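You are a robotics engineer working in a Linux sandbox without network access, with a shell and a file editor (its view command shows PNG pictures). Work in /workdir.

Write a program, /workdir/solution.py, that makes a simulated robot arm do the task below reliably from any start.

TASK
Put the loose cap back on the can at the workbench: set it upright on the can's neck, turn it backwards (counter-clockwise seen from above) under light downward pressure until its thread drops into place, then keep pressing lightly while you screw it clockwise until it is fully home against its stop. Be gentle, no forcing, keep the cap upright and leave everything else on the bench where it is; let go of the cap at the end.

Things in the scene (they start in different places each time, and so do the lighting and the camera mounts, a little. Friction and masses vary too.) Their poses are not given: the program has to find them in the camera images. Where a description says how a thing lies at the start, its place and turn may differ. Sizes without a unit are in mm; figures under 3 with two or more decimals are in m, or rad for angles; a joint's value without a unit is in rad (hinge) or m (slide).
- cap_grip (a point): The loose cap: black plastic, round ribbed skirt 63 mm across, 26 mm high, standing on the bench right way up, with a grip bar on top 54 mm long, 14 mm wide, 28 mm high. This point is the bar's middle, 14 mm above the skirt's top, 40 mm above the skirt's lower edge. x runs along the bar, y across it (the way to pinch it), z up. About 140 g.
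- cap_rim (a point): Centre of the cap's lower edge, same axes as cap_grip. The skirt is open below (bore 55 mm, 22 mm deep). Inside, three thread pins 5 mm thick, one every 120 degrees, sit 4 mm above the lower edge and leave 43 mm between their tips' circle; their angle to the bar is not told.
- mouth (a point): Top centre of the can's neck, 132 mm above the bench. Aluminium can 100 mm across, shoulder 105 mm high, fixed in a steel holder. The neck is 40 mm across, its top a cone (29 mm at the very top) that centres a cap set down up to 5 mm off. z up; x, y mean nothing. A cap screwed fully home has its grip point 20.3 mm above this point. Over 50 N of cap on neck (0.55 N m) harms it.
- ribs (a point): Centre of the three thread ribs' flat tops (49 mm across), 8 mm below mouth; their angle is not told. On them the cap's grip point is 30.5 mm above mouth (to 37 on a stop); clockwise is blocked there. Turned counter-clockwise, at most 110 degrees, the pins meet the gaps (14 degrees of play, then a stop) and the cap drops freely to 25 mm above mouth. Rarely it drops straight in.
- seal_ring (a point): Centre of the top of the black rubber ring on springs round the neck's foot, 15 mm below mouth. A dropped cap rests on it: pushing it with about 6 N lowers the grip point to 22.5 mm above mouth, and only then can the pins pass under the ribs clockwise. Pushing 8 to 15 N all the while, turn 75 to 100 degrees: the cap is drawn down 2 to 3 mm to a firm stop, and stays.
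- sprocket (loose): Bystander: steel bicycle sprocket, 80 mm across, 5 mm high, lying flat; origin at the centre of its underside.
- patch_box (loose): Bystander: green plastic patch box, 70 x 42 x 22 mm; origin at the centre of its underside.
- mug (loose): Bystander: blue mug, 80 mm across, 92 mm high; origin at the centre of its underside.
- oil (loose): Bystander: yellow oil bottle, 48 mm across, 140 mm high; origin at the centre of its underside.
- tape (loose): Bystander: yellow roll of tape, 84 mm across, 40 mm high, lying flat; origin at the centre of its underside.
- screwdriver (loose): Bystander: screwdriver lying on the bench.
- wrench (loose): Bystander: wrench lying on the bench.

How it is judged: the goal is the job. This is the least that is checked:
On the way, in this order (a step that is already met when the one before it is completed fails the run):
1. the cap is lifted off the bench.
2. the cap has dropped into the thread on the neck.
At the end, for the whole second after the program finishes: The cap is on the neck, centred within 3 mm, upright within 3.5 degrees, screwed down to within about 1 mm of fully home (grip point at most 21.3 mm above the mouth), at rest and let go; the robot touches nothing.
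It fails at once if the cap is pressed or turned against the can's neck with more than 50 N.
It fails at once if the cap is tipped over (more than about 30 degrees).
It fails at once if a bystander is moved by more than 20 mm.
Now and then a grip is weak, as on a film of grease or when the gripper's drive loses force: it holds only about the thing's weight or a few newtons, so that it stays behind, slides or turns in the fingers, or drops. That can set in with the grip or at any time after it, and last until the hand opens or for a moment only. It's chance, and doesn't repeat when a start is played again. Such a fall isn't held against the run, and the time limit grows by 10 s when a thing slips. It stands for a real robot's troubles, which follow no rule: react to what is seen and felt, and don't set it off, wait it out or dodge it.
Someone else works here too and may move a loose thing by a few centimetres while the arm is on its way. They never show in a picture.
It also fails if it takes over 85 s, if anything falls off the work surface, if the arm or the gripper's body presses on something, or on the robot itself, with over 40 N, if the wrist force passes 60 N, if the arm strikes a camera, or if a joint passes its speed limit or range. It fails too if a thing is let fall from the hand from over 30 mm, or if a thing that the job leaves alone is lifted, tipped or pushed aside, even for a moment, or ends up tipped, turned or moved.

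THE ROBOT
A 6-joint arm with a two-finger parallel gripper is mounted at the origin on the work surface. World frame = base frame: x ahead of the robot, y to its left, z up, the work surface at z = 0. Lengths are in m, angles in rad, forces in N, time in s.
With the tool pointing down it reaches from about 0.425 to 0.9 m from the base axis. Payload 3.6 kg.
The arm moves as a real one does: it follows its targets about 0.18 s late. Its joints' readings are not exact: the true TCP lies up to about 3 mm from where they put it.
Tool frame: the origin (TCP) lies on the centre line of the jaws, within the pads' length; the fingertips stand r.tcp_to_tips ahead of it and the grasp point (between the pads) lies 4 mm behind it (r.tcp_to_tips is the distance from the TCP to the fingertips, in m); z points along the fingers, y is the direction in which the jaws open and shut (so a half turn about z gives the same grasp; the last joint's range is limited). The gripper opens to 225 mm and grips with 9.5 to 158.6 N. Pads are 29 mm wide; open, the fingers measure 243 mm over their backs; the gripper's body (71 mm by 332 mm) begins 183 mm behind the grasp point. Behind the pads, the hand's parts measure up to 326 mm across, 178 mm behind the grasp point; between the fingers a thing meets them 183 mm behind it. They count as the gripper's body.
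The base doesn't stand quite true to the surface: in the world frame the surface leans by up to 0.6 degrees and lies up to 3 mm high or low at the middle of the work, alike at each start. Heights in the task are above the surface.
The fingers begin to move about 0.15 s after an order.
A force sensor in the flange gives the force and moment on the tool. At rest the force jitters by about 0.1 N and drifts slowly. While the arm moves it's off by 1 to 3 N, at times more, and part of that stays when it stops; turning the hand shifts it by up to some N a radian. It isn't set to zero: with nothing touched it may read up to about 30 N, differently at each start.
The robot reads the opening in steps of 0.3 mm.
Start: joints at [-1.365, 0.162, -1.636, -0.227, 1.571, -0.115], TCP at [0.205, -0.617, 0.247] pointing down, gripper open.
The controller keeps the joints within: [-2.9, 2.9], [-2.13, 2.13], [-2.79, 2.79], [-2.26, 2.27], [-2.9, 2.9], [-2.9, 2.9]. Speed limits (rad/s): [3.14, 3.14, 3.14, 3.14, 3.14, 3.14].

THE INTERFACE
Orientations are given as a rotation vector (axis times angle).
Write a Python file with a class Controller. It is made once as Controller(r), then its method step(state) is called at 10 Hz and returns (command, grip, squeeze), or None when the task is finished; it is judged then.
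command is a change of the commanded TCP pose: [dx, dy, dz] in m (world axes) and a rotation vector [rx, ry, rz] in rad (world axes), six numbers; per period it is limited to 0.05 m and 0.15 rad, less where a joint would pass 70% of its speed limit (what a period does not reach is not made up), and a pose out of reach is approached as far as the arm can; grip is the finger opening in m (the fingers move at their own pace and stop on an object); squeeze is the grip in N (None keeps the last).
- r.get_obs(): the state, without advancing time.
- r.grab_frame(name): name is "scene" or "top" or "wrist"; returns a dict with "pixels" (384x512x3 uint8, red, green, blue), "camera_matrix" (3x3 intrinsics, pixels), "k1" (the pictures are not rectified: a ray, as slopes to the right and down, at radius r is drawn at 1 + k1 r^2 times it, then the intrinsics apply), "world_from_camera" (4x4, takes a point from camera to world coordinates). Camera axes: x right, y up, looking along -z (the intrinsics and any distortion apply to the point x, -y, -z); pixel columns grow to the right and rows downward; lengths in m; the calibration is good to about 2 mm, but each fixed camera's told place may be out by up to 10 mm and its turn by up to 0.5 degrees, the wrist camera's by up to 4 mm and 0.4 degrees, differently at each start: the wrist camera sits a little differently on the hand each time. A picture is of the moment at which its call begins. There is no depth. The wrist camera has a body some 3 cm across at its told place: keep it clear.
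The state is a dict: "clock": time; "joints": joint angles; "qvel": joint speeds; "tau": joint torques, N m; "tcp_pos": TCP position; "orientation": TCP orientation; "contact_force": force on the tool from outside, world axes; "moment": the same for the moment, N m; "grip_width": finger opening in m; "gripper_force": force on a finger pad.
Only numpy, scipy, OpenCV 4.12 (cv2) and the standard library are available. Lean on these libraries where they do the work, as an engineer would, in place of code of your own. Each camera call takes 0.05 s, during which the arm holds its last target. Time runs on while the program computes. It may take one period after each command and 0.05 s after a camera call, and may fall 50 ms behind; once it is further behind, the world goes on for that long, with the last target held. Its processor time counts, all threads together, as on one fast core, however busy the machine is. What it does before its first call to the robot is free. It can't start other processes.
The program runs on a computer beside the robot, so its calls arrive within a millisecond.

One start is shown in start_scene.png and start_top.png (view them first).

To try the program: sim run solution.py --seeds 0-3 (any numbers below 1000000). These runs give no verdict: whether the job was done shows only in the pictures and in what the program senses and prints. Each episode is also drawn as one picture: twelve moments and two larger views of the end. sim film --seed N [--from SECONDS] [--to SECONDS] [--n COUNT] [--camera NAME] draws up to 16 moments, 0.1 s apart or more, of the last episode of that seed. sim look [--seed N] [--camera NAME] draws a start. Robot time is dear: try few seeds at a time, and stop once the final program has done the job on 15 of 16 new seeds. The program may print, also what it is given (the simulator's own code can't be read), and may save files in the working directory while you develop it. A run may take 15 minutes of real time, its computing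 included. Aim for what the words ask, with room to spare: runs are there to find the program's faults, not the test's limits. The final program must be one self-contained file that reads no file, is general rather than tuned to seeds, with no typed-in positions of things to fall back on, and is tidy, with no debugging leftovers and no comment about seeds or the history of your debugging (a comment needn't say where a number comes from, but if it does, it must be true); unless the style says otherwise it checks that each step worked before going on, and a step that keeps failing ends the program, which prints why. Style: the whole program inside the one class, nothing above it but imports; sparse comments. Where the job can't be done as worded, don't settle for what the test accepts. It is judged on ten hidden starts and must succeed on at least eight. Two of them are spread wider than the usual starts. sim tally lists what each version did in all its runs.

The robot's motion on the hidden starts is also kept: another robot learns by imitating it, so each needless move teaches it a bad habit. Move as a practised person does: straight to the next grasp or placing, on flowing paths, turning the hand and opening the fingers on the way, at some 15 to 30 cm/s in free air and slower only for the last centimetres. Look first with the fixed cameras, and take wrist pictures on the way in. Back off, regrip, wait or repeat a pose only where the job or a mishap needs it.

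View /workdir/start_scene.png

View /workdir/start_top.png

```bash
cd /workdir; ls -la; sim --help; sim run --help; sim look --help; sim film --help; nproc; python3 -c "import cv2, scipy; print(cv2.__version__, scipy.__version__)"
```

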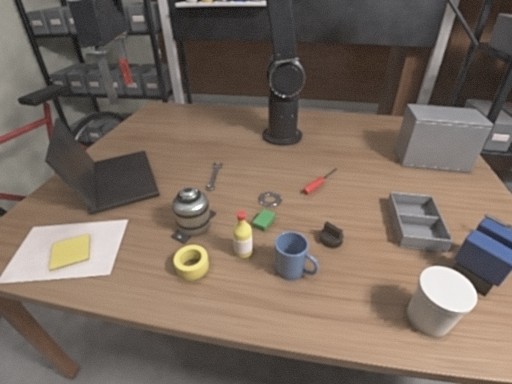

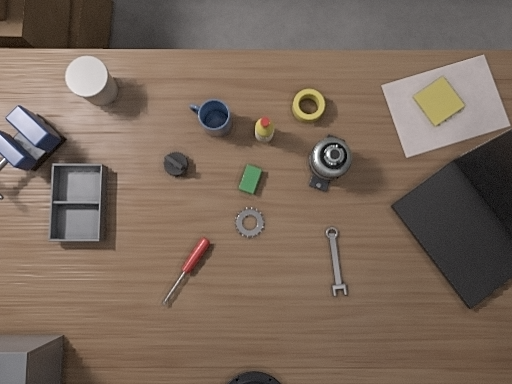

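```text
total 544
drwxr-xr-x  3 agent agent   4096 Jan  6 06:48 .
drwxr-xr-x 23 root  root    4096 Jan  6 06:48 ..
drwxr-xr-x  2 agent agent   4096 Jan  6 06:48 pics
-rw-r--r--  1 agent agent 278604 Jan  1  1970 start_scene.png
-rw-r--r--  1 agent agent 261022 Jan  1  1970 start_top.png
usage: sim [-h] {run,look,film,tally} ...

positional arguments:
  {run,look,film,tally}

options:
  -h, --help            show this help message and exit
usage: sim run [-h] [--seeds SEEDS] [--film] program

positional arguments:
  program

options:
  -h, --help     show this help message and exit
  --seeds SEEDS
  --film
usage: sim look [-h] [--seed SEED] [--camera CAMERA]

options:
  -h, --help       show this help message and exit
  --seed SEED
  --camera CAMERA
usage: sim film [-h] [--seed SEED] [--from START] [--to STOP] [--n N]
                [--camera CAMERA]

options:
  -h, --help       show this help message and exit
  --seed SEED
  --from START
  --to STOP
  --n N
  --camera CAMERA
4
4.12.0 1.16.1
```

```bash
cd /workdir; for s in 1 2; do sim look --seed $s; done; sim look --seed 1 --camera wrist; ls pics; sim tally
```

```text
picture: /workdir/pics/look_1.png
picture: /workdir/pics/look_2.png
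picture: /workdir/pics/look_3.png
look_1.png
look_2.png
look_3.png
no runs yet
```

View /workdir/pics/look_1.png

View /workdir/pics/look_2.png

View /workdir/pics/look_3.png

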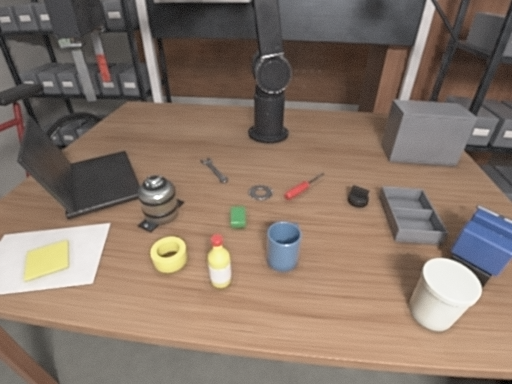

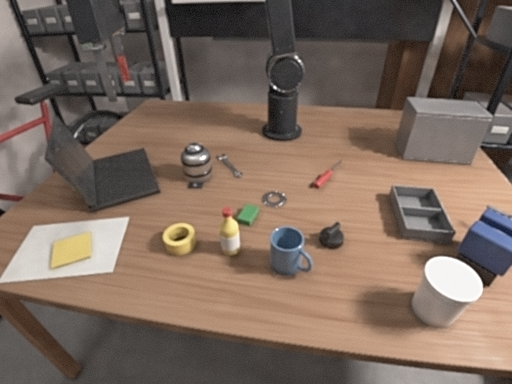

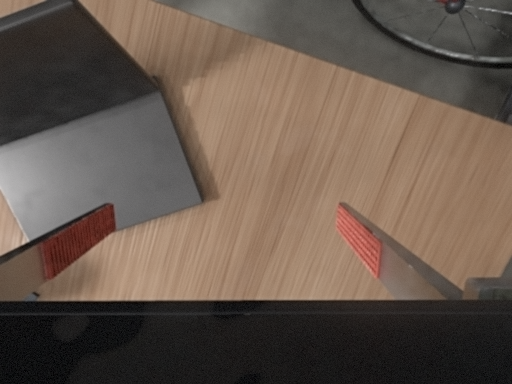

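```bash
cd /workdir; mkdir -p data; cat > probe.py <<'E'
import numpy as np, pickle, os, time
class Controller:
    def __init__(s,r):
        s.r=r
    def step(s,st):
        d={'st':st}
        for n in ('top','scene','wrist'): d[n]=s.r.grab_frame(n)
        k=len([f for f in os.listdir('/workdir/data') if f.startswith('s')])
        pickle.dump(d,open('/workdir/data/s%d_%d.pkl'%(k,os.getpid()),'wb'))
        if k==0:
            np.set_printoptions(precision=4,suppress=True)
            print(st, s.r.tcp_to_tips, [a for a in dir(s.r) if a[0]!='_'])
            for n in ('top','scene','wrist'): print(n,{a:b for a,b in d[n].items() if a!='pixels'})
        return None
E
time sim run probe.py --seeds 0-11; ls data pics
```

```text
seed 0: ran (1.45 s)
  peaks (forces smoothed over 0.04 s; joint_speed as a share of its limit): {'wrist_N': 0.28, 'joint_speed': 0.0}
seed 1: ran (1.45 s)
  peaks (forces smoothed over 0.04 s; joint_speed as a share of its limit): {'wrist_N': 0.28, 'joint_speed': 0.0}
seed 2: ran (1.45 s)
  peaks (forces smoothed over 0.04 s; joint_speed as a share of its limit): {'wrist_N': 0.28, 'joint_speed': 0.0}
  printed:
    {'clock': 0.0, 'joints': array([-1.3653,  0.1619, -1.6363, -0.2264,  1.5708, -0.1153]), 'qvel': array([-0.0005, -0.0007,  0.0012,  0.0009,  0.0011, -0.0013]), 'tau': array([ -0.3906, -59.7327,  45.9442, -11.0661,  -0.0324,  -0.0043]), 'tcp_pos': array([ 0.2049, -0.6166,  0.246 ]), 'orientation': array([-2.5472,  1.8378,  0.0011]), 'contact_force': array([ -0.5111,  -4.8311, -19.0113]), 'moment': array([ 0.0995, -0.2869,  0.0724]), 'gripper_force': 0.0, 'grip_width': 0.224924} 0.008 ['Unreachable', 'get_obs', 'grab_frame', 'tcp_to_tips']
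    top {'camera_matrix': array([[476.1477,   0.    , 256.681 ],
           [  0.    , 476.1477, 187.9928],
           [  0.    ,   0.    ,   1.    ]]), 'k1': 0.01466851602285681, 'world_from_camera': array([[ 0.0137,  0.9914, -0.1298,  0.4226],
           [-0.9996,  0.0168,  0.0234,  0.0096],
           [ 0.0254,  0.1294,  0.9913,  1.2608],
           [ 0.    ,  0.    ,  0.    ,  1.    ]])}
    scene {'camera_matrix': array([[292.7227,   0.    , 254.565 ],
           [  0.    , 292.7227, 189.6431],
           [  0.    ,   0.    ,   1.    ]]), 'k1': -0.05881066749794278, 'world_from_camera': array([[-0.1704, -0.6038,  0.7787,  1.2238],
           [ 0.9852, -0.0912,  0.1449,  0.1041],
           [-0.0165,  0.7919,  0.6104,  0.5976],
           [ 0.    ,  0.    ,  0.    ,  1.    ]])}
    wrist {'camera_matrix': array([[300.2838,   0.    , 252.5077],
           [  0.    , 300.2838, 190.1974],
           [  0.    ,   0.    ,   1.    ]]), 'k1': 0.004480838005904884, 'world_from_camera': array([[-0.949 ,  0.3075,  0.0694,  0.2092],
           [-0.3152, -0.9255, -0.2101, -0.7106],
           [-0.0004, -0.2213,  0.9752,  0.5318],
           [ 0.    ,  0.    ,  0.    ,  1.    ]])}
seed 3: ran (1.45 s)
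  peaks (forces smoothed over 0.04 s; joint_speed as a share of its limit): {'wrist_N': 0.28, 'joint_speed': 0.0}
seed 4: ran (1.45 s)
  peaks (forces smoothed over 0.04 s; joint_speed as a share of its limit): {'wrist_N': 0.28, 'joint_speed': 0.0}
seed 5: ran (1.45 s)
  peaks (forces smoothed over 0.04 s; joint_speed as a share of its limit): {'wrist_N': 0.28, 'joint_speed': 0.0}
seed 6: ran (1.45 s)
  peaks (forces smoothed over 0.04 s; joint_speed as a share of its limit): {'wrist_N': 0.28, 'joint_speed': 0.0}
seed 7: ran (1.45 s)
  peaks (forces smoothed over 0.04 s; joint_speed as a share of its limit): {'wrist_N': 0.28, 'joint_speed': 0.0}
seed 8: ran (1.45 s)
  peaks (forces smoothed over 0.04 s; joint_speed as a share of its limit): {'wrist_N': 0.28, 'joint_speed': 0.0}
seed 9: ran (1.45 s)
  peaks (forces smoothed over 0.04 s; joint_speed as a share of its limit): {'wrist_N': 0.28, 'joint_speed': 0.0}
seed 10: ran (1.45 s)
  peaks (forces smoothed over 0.04 s; joint_speed as a share of its limit): {'wrist_N': 0.28, 'joint_speed': 0.0}
seed 11: ran (1.45 s)
  peaks (forces smoothed over 0.04 s; joint_speed as a share of its limit): {'wrist_N': 0.28, 'joint_speed': 0.0}
12 run
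data:
s0_1064.pkl
s10_2161.pkl
s11_2158.pkl
s1_1065.pkl
s2_1068.pkl
s3_1066.pkl
s4_1450.pkl
s5_1502.pkl
s6_1617.pkl
s7_1614.pkl
s8_1931.pkl
s9_2155.pkl

pics:
look_1.png
look_2.png
look_3.png

real	0m37.979s
user	0m0.068s
sys	0m0.020s
```

```bash
cd /workdir; cat > m.py <<'E'
import pickle,glob,cv2,numpy as np
np.set_printoptions(precision=4,suppress=True)
fs=sorted(glob.glob('data/s*.pkl'))
D=[pickle.load(open(f,'rb')) for f in fs]
for n in ('top','scene'):
    im=[d[n]['pixels'][...,::-1] for d in D]
    cv2.imwrite(f'm_{n}.png',np.vstack([np.hstack(im[i:i+3]) for i in range(0,12,3)]))
from scipy.spatial.transform import Rotation as R
for d in D:
    T=np.eye(4);T[:3,:3]=R.from_rotvec(d['st']['orientation']).as_matrix();T[:3,3]=d['st']['tcp_pos']
    C=np.linalg.inv(T)@d['wrist']['world_from_camera']
    print(d['top']['world_from_camera'][:3,3],d['scene']['world_from_camera'][:3,3],C[:3,3],C[:3,2],C[:3,0],d['wrist']['camera_matrix'][0,0],d['st']['joints'])
print(T)
E
python3 m.py
```

View /workdir/m_top.png

View /workdir/m_scene.png

```text
[0.4226 0.0096 1.2608] [1.2238 0.1041 0.5976] [ 0.0903  0.0256 -0.2858] [ 0.2204  0.0004 -0.9754] [-0.0001  1.      0.0003] 300.2837716364911 [-1.3653  0.1619 -1.6363 -0.2264  1.5708 -0.1153]
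[ 0.4145 -0.015   1.2632] [1.1998 0.1122 0.5976] [ 0.0903  0.0256 -0.2858] [ 0.2204  0.0003 -0.9754] [-0.0001  1.      0.0003] 300.2837716364911 [-1.3653  0.1618 -1.6363 -0.2265  1.5708 -0.1153]
[ 0.4468 -0.0189  1.2623] [1.2089 0.1032 0.5987] [ 0.0903  0.0256 -0.2858] [ 0.2203  0.0003 -0.9754] [-0.0002  1.      0.0003] 300.2837716364911 [-1.3653  0.1619 -1.6363 -0.2264  1.5708 -0.1153]
[ 0.4077 -0.0055  1.2509] [1.2105 0.0745 0.5735] [ 0.0903  0.0256 -0.2858] [ 0.2204  0.0003 -0.9754] [-0.0001  1.      0.0003] 300.2837716364911 [-1.3653  0.1619 -1.6363 -0.2264  1.5708 -0.1153]
[ 0.4303 -0.0175  1.2332] [1.2057 0.0947 0.6157] [ 0.0903  0.0255 -0.2858] [ 0.2204  0.0003 -0.9754] [-0.0002  1.      0.0003] 300.2837716364911 [-1.3653  0.1618 -1.6363 -0.2264  1.5708 -0.1154]
[ 0.4352 -0.007   1.261 ] [1.2244 0.0896 0.5992] [ 0.0903  0.0256 -0.2858] [ 0.2204  0.0003 -0.9754] [-0.0001  1.      0.0003] 300.2837716364911 [-1.3653  0.1619 -1.6363 -0.2264  1.5708 -0.1153]
[ 0.4096 -0.0191  1.2526] [1.2215 0.1134 0.6022] [ 0.0903  0.0256 -0.2858] [ 0.2204  0.0003 -0.9754] [-0.0001  1.      0.0003] 300.2837716364911 [-1.3653  0.1619 -1.6363 -0.2264  1.5708 -0.1153]
[0.4198 0.0051 1.2415] [1.214  0.085  0.5999] [ 0.0903  0.0256 -0.2858] [ 0.2205  0.0003 -0.9754] [-0.0002  1.      0.0003] 300.2837716364911 [-1.3653  0.1618 -1.6363 -0.2265  1.5708 -0.1153]
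[ 0.4036 -0.017   1.2359] [1.1992 0.0808 0.5741] [ 0.0903  0.0255 -0.2858] [ 0.2204  0.0003 -0.9754] [-0.0001  1.      0.0003] 300.2837716364911 [-1.3653  0.1619 -1.6363 -0.2265  1.5708 -0.1153]
[ 0.4452 -0.0199  1.247 ] [1.2083 0.0923 0.6077] [ 0.0903  0.0255 -0.2858] [ 0.2204  0.0004 -0.9754] [-0.0001  1.      0.0003] 300.2837716364911 [-1.3653  0.1618 -1.6363 -0.2264  1.5708 -0.1153]
[ 0.4417 -0.0002  1.2504] [1.2416 0.0963 0.5739] [ 0.0903  0.0256 -0.2858] [ 0.2203  0.0003 -0.9754] [-0.0001  1.      0.0003] 300.2837716364911 [-1.3653  0.1618 -1.6363 -0.2264  1.5708 -0.1153]
[ 0.4227 -0.0052  1.2577] [1.211  0.1039 0.5865] [ 0.0903  0.0256 -0.2858] [ 0.2204  0.0004 -0.9754] [-0.0002  1.      0.0003] 300.2837716364911 [-1.3653  0.1618 -1.6362 -0.2264  1.5708 -0.1153]
[[ 0.3153 -0.949  -0.0002  0.2049]
 [-0.949  -0.3153  0.0009 -0.6166]
 [-0.0009 -0.0001 -1.      0.2461]
 [ 0.      0.      0.      1.    ]]
```

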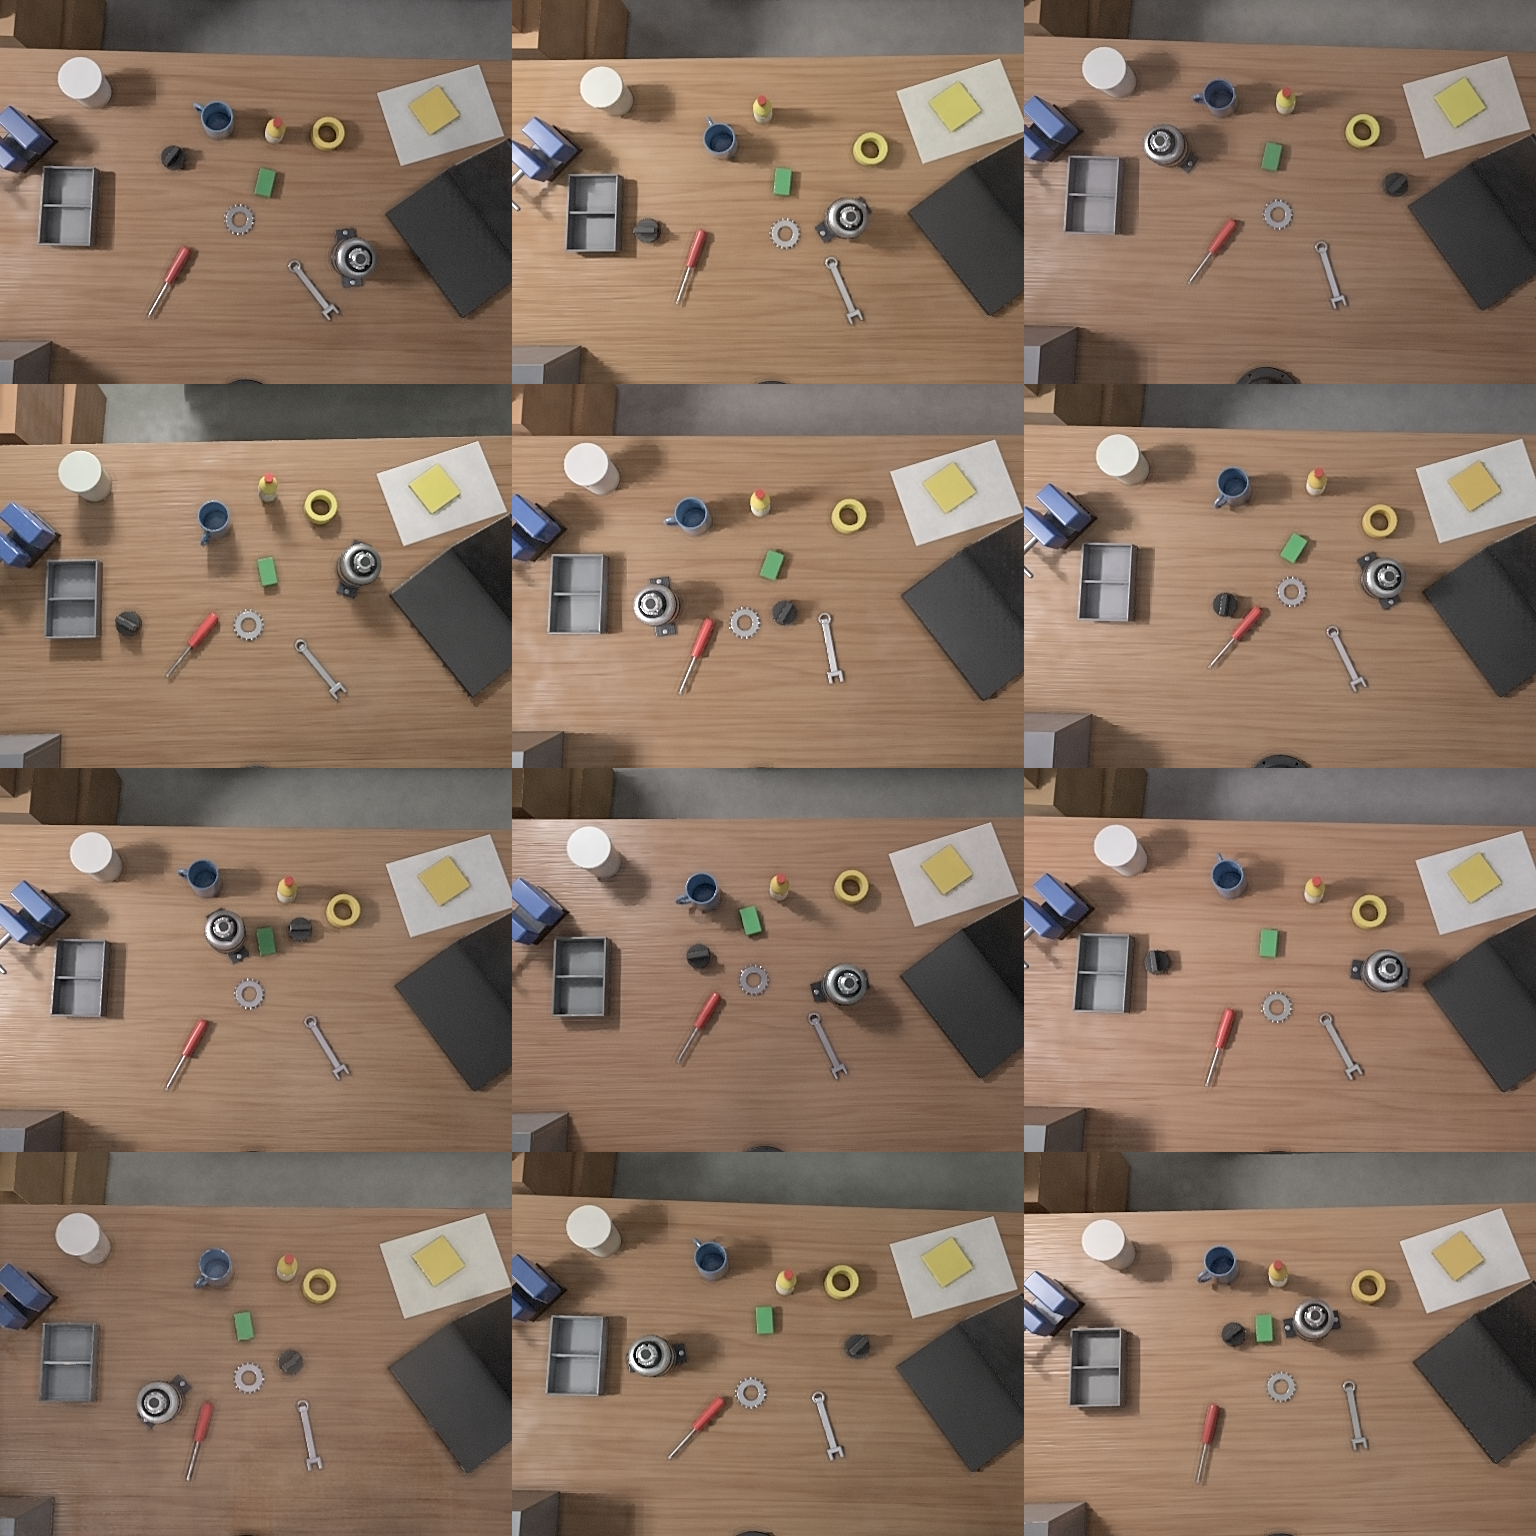

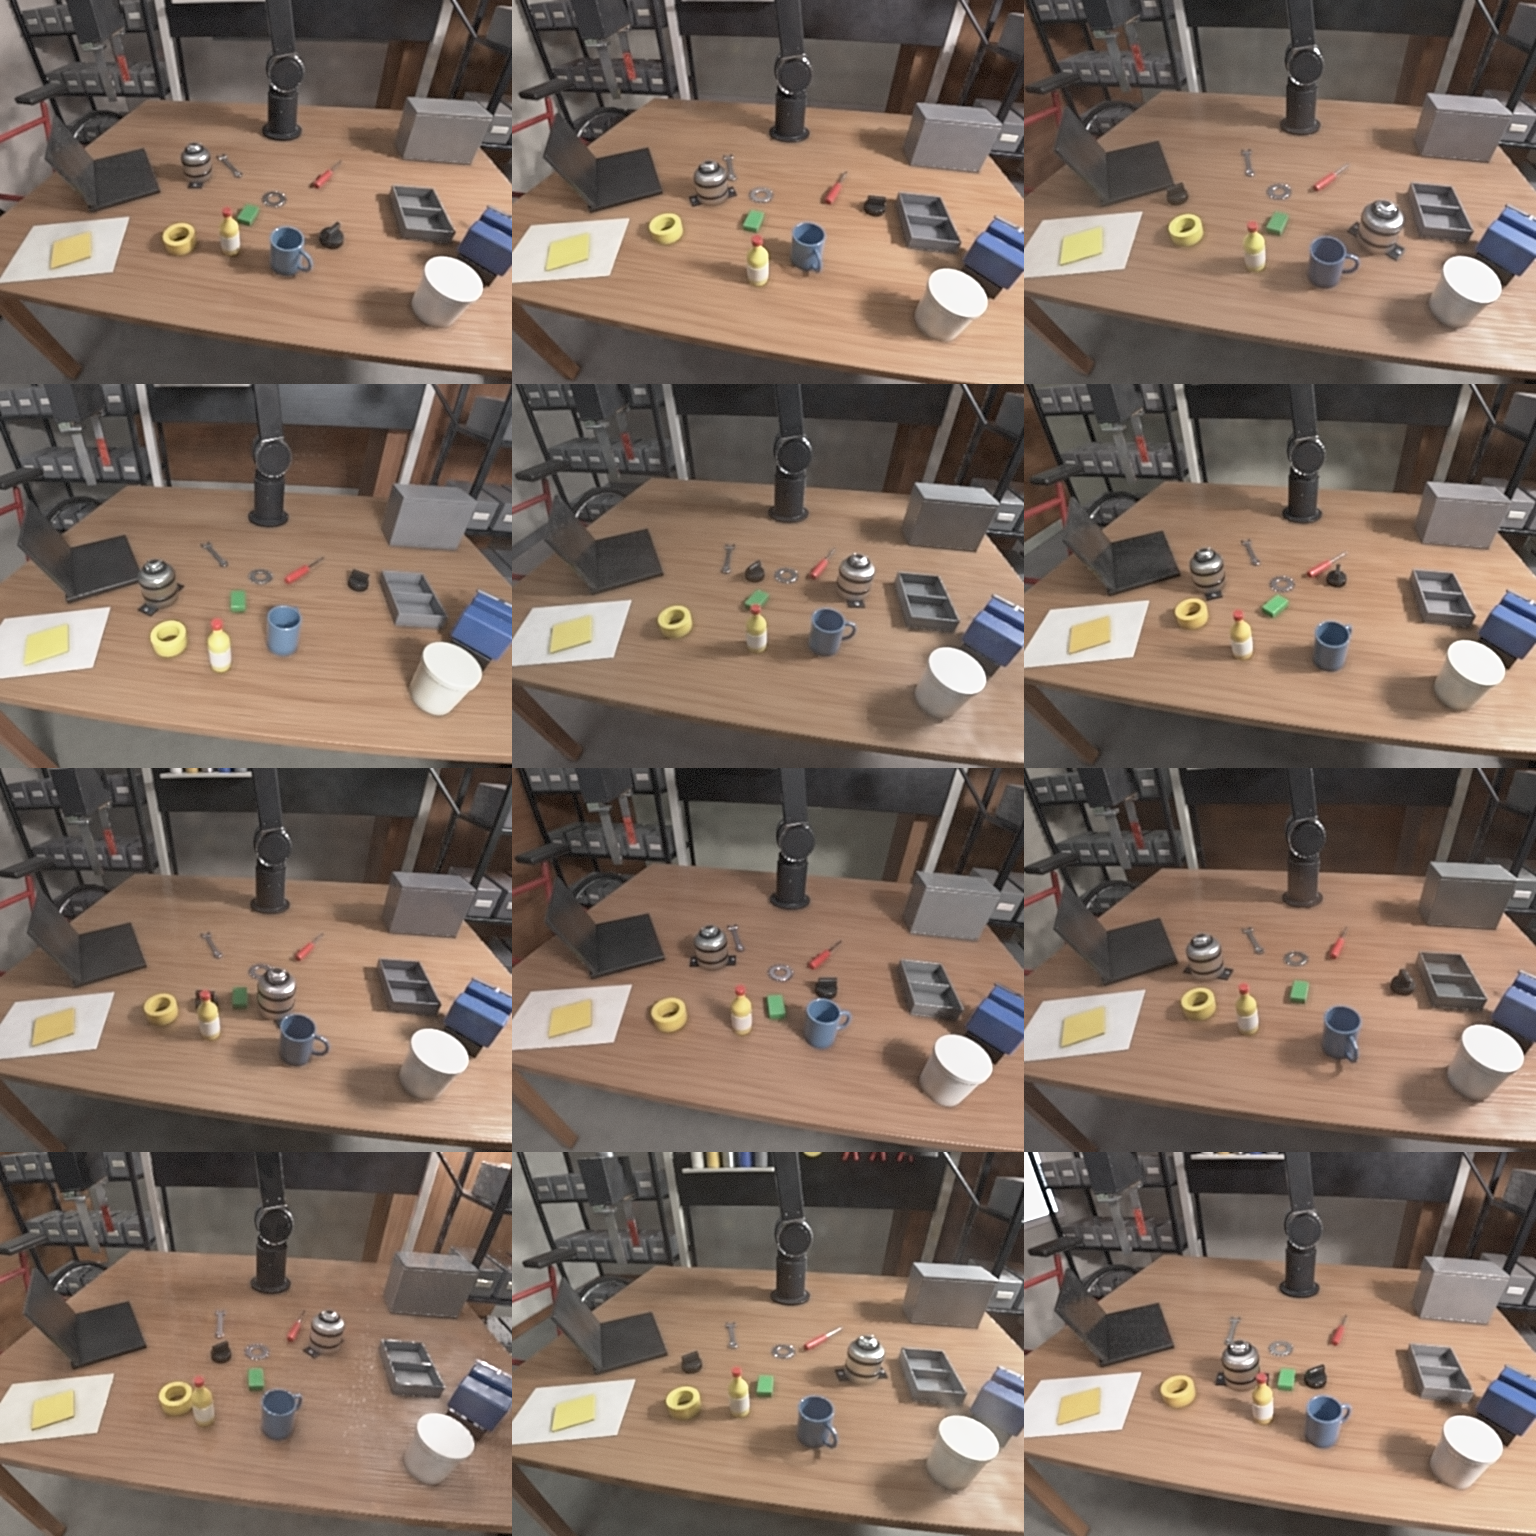

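```bash
cd /workdir; cat > m2.py <<'E'
import cv2,numpy as np
im=cv2.imread('m_top.png')
caps=[(173,157),(647,230),(1395,184),(128,624),(785,612),(1225,604),(300,929),(698,956),(1157,962),(290,1361),(857,1346),(1233,1334)]
cans=[(355,257),(848,217),(1165,146),(360,564),(655,604),(1384,578),(225,930),(846,985),(1387,970),(160,1402),(650,1356),(1315,1320)]
def c(p,r): return cv2.resize(im[p[1]-r:p[1]+r,p[0]-r:p[0]+r],(256,256),interpolation=cv2.INTER_CUBIC)
a=[c(p,20) for p in caps]+[c(p,32) for p in cans]
cv2.imwrite('z.png',np.vstack([np.hstack(a[i:i+6]) for i in range(0,24,6)]))
E
python3 m2.py
```

View /workdir/z.png

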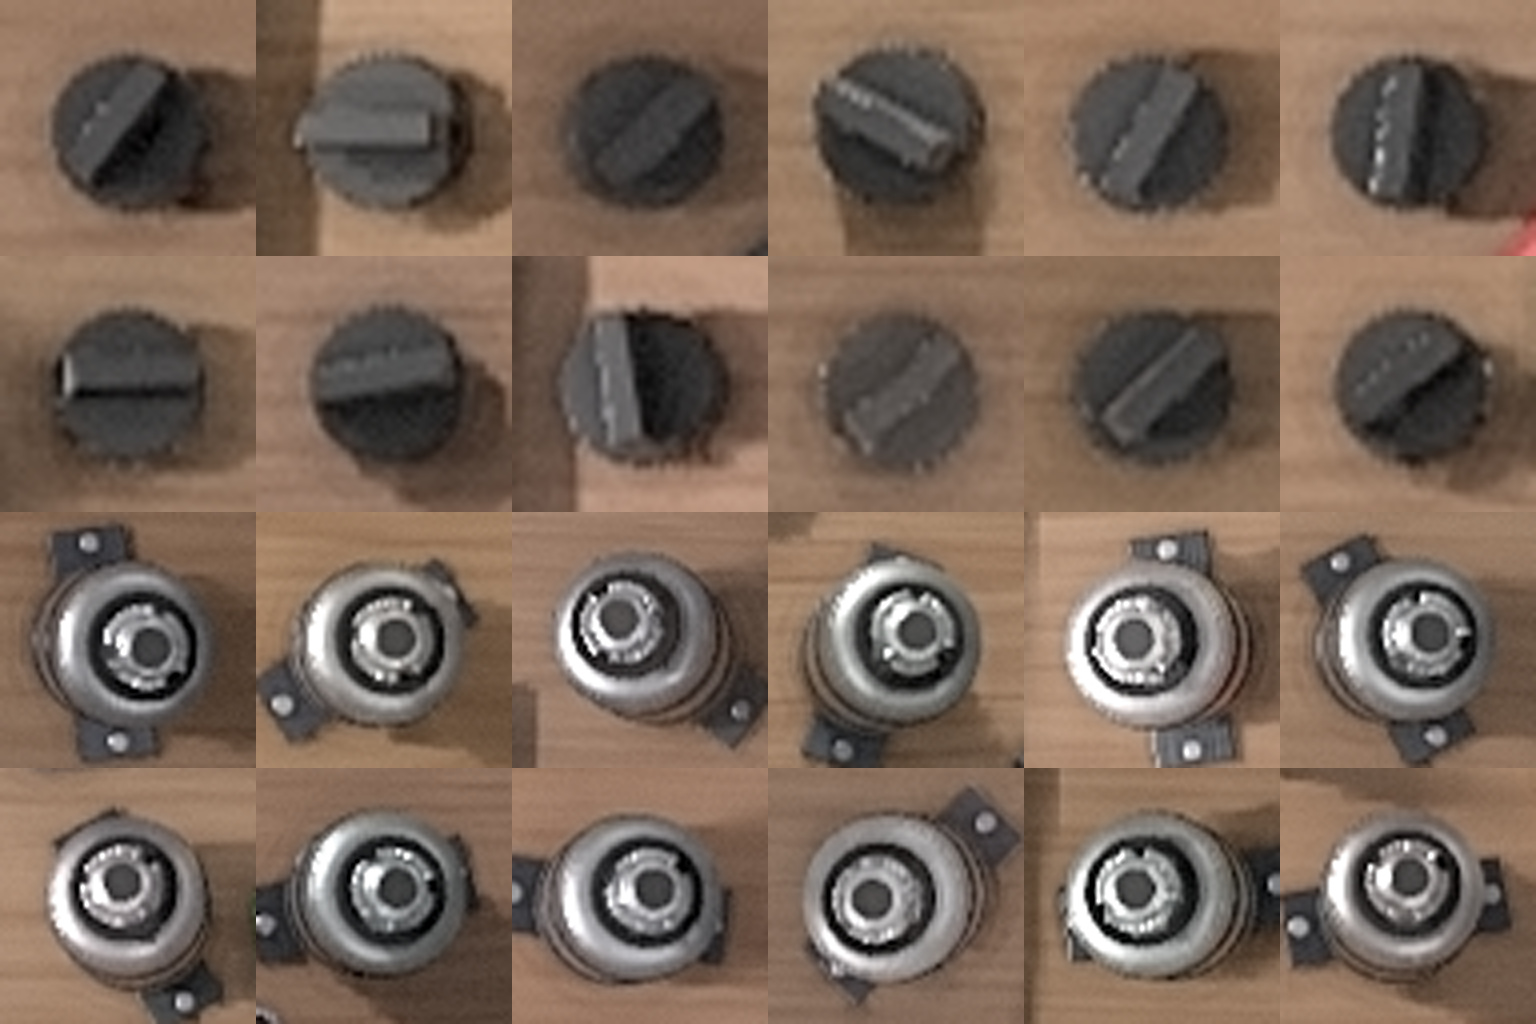

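```bash
cd /workdir; cat > v.py <<'E'
import pickle,glob,cv2,numpy as np,time
np.set_printoptions(precision=4,suppress=True)
def project(f,P):
    T=f['world_from_camera'];c=(P-T[:3,3])@T[:3,:3]
    s=c[...,:2]*[1,-1]/-c[...,2:]
    s=s*(1+f['k1']*(s*s).sum(-1,keepdims=True))
    K=f['camera_matrix'];return s*[K[0,0],K[1,1]]+K[:2,2]
def sample(img,uv):
    return cv2.remap(img,uv.astype(np.float32),None,cv2.INTER_LINEAR,borderMode=cv2.BORDER_REPLICATE)
def plan(f,c,z,half,res):
    gx=c[0]+np.arange(-half[0],half[0],res);gy=c[1]+np.arange(-half[1],half[1],res)
    P=np.stack(np.broadcast_arrays(gx[:,None],gy[None],z),-1)
    return sample(f['pixels'],project(f,P)).astype(np.float32),P
def ring(a,b,res):
    n=int(b/res)+1;y,x=np.mgrid[-n:n+1,-n:n+1]*res;r=np.hypot(x,y)
    k=((r>=a)&(r<=b)).astype(np.float32);return k/k.sum()
def feats(im):
    v=im.mean(-1);sat=(im.max(-1)-im.min(-1))/(im.max(-1)+10)
    return v/np.median(v),np.clip((0.3-sat)/0.12,0,1)
def cap(f,c,half,res=.0025):
    im,P=plan(f,c,.026,half,res);v,g=feats(im)
    m=g*np.clip((1.0-v)/.2,0,1)
    F=lambda x,a,b:cv2.filter2D(x,-1,ring(a,b,res))
    s=F(m,0,.029)-F(m,.038,.05)
    i=np.unravel_index(s.argmax(),s.shape);b=s[i];s[np.linalg.norm(P-P[i],axis=-1)<.05]=0
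    return P[i],b,s.max()
def can(f,c,half,res=.0025):
    im,P=plan(f,c,.12,half,res);v,g=feats(im);v=np.minimum(v,1.3)
    F=lambda x,a,b:cv2.filter2D(x,-1,ring(a,b,res))
    s=(np.minimum(F(v,.013,.022),F(v,.036,.045))-F(v,.026,.031))*F(g,0,.045)
    i=np.unravel_index(s.argmax(),s.shape);b=s[i];s[np.linalg.norm(P-P[i],axis=-1)<.05]=0
    return P[i],b,s.max()
if __name__=='__main__':
  D=[pickle.load(open(f,'rb')) for f in sorted(glob.glob('data/s*.pkl'))]
  for d in D:
    t=time.time();a=cap(d['top'],(.62,0),(.35,.6));b=can(d['top'],(.62,0),(.35,.6));print(a,b,time.time()-t)
  o=[]
  for d in D[:6]:
    p=d['wrist']['pixels'][...,::-1]
    o.append(cv2.resize(np.hstack([p[195:295,30:130],p[195:295,320:420]]),None,fx=4,fy=4,interpolation=cv2.INTER_CUBIC))
  cv2.imwrite('z.png',np.vstack([np.hstack(o[i:i+2]) for i in (0,2,4)]))
E
OMP_NUM_THREADS=1 python3 v.py
```

View /workdir/z.png

```text
(array([0.6625, 0.2025, 0.026 ]), np.float32(0.9931988), np.float32(0.72657615)) (array([ 0.4075, -0.2625,  0.12  ]), np.float32(0.7232075), np.float32(0.0967272)) 0.6203200817108154
(array([0.46  , 0.3225, 0.026 ]), np.float32(0.99114466), np.float32(0.7274746)) (array([ 0.4875, -0.1925,  0.12  ]), np.float32(0.75066775), np.float32(0.11284101)) 0.4168550968170166
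(array([ 0.5675, -0.3225,  0.026 ]), np.float32(0.98710275), np.float32(0.7450121)) (array([0.65, 0.27, 0.12]), np.float32(0.64696074), np.float32(0.08567423)) 0.4482614994049072
(array([0.4475, 0.3325, 0.026 ]), np.float32(0.9649513), np.float32(0.65974855)) (array([ 0.5775, -0.2575,  0.12  ]), np.float32(0.6935543), np.float32(0.08139667)) 0.3659026622772217
(array([ 0.4775, -0.0575,  0.026 ]), np.float32(0.9905794), np.float32(0.72997504)) (array([0.4975, 0.255 , 0.12  ]), np.float32(0.6921293), np.float32(0.068395495)) 0.42723679542541504
(array([0.47  , 0.1475, 0.026 ]), np.float32(0.9540894), np.float32(0.7276687)) (array([ 0.5425, -0.255 ,  0.12  ]), np.float32(0.6734949), np.float32(0.070960045)) 0.39577198028564453
(array([ 0.6475, -0.11  ,  0.026 ]), np.float32(0.9756874), np.float32(0.7385693)) (array([0.6325, 0.08  , 0.12  ]), np.float32(0.70884824), np.float32(0.09845895)) 0.40730929374694824
(array([0.57  , 0.1625, 0.026 ]), np.float32(0.9849181), np.float32(0.7514479)) (array([ 0.4875, -0.2   ,  0.12  ]), np.float32(0.7279359), np.float32(0.10996907)) 0.5044827461242676
(array([0.5475, 0.325 , 0.026 ]), np.float32(0.92562395), np.float32(0.75639164)) (array([ 0.5375, -0.2525,  0.12  ]), np.float32(0.71218777), np.float32(0.08378664)) 0.5888991355895996
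(array([ 0.5225, -0.1125,  0.026 ]), np.float32(0.96954894), np.float32(0.6014055)) (array([0.4175, 0.2125, 0.12  ]), np.float32(0.8986839), np.float32(0.089022025)) 0.6374990940093994
(array([ 0.5625, -0.26  ,  0.026 ]), np.float32(0.99274737), np.float32(0.71293455)) (array([0.5225, 0.2575, 0.12  ]), np.float32(0.85011667), np.float32(0.103709884)) 0.6022469997406006
(array([0.61  , 0.1125, 0.026 ]), np.float32(0.9684672), np.float32(0.66761017)) (array([ 0.6325, -0.095 ,  0.12  ]), np.float32(0.7335923), np.float32(0.11241801)) 0.5317904949188232
```

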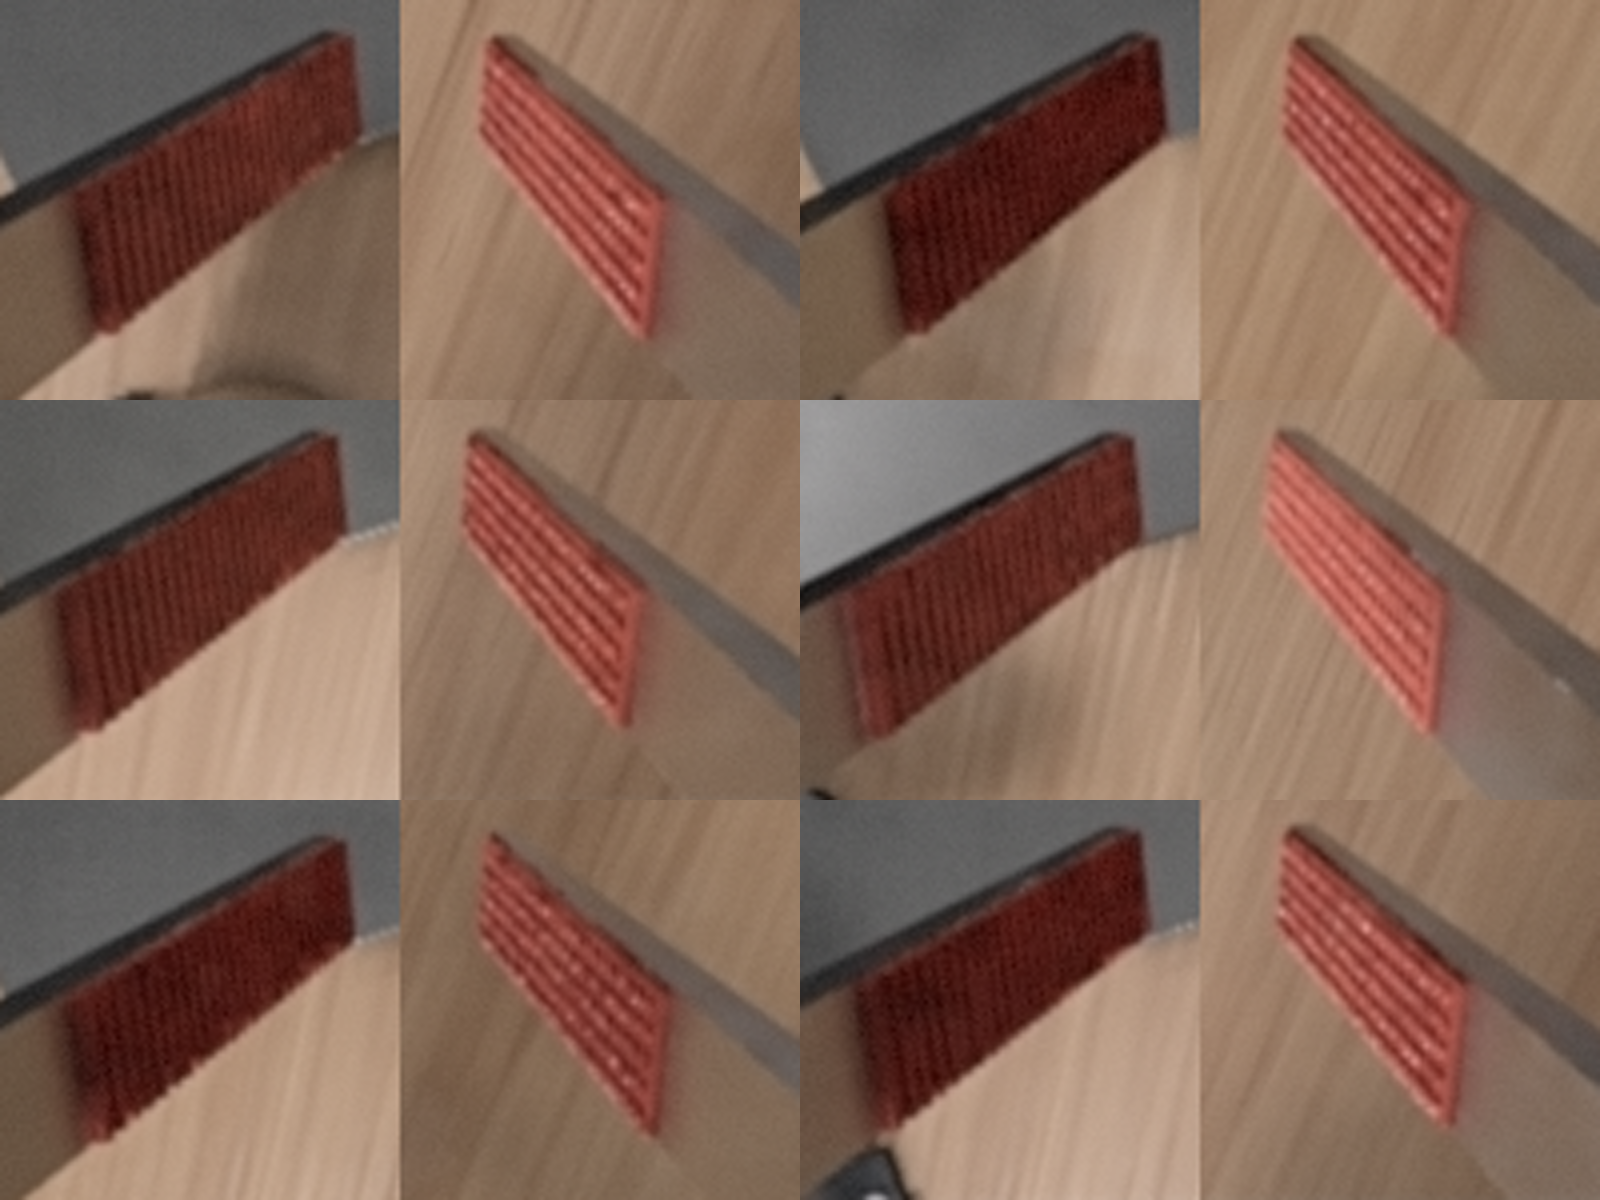

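```bash
cd /workdir; cat > p.py <<'E'
from v import *
from scipy.spatial.transform import Rotation as R
D=[pickle.load(open(f,'rb')) for f in sorted(glob.glob('data/s*.pkl'))]
o=[]
for d in D:
    f=dict(d['wrist']);T=np.eye(4);T[:3,:3]=R.from_rotvec(d['st']['orientation']).as_matrix();T[:3,3]=d['st']['tcp_pos']
    f['world_from_camera']=np.linalg.inv(T)@f['world_from_camera']
    row=[];out=[]
    for sg in (-1,1):
        gx=np.arange(-.03,.03,.0005);gz=np.arange(-.09,.04,.0005)
        P=np.stack(np.broadcast_arrays(gx[:,None],sg*d['st']['grip_width']/2,gz[None]),-1)
        im=sample(f['pixels'],project(f,P)).astype(np.float32)
        r,g,b=im.transpose(2,0,1);red=(r-2*g+b)/(r+g+b+10)
        m=(red>.11).astype(np.uint8)
        row+= [im[...,::-1],np.dstack([np.clip(red*800,0,255)]*3)]
        cols=m[:,100:160];xs=gx[cols.mean(1)>.5];zs=gz[m[50:70].mean(0)>.5]
        out+=[xs.min(),xs.max(),zs.min(),zs.max()]
    print(np.array(out)*1000)
    o.append(np.hstack(row))
cv2.imwrite('z.png',np.vstack(o[:8]))
E
python3 p.py
```

View /workdir/z.png

```text
[-17.   11.5 -90.   10.5 -13.5  14.  -90.   -1.5]
[-18.   10.5 -90.   14.  -12.   14.5 -90.   -4. ]
[-13.5  13.5 -90.    2.  -16.5  11.5 -90.   14. ]
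[-13.5  14.  -90.    0.  -16.5  11.5 -90.   10.5]
[-16.5  11.5 -90.    7.  -13.   14.5 -90.    0.5]
[-13.5  14.5 -90.    4.5 -11.5  16.5 -90.    1. ]
[-13.5  15.  -90.    9.5 -10.   17.  -90.    4. ]
[-11.   17.5 -90.   11.   -8.   20.  -90.    1. ]
[-14.   13.5 -90.    4.5 -12.5  15.  -90.    2.5]
[-15.5  14.5 -90.    6.5 -10.5  17.  -90.   -4.5]
[-13.   14.  -90.    4.  -14.   13.5 -90.    3. ]
[-13.5  13.  -90.    9.   -8.   17.  -90.   -7. ]
[ WARN:0@1.442] global loadsave.cpp:1063 imwrite_ Unsupported depth image for selected encoder is fallbacked to CV_8U.
```

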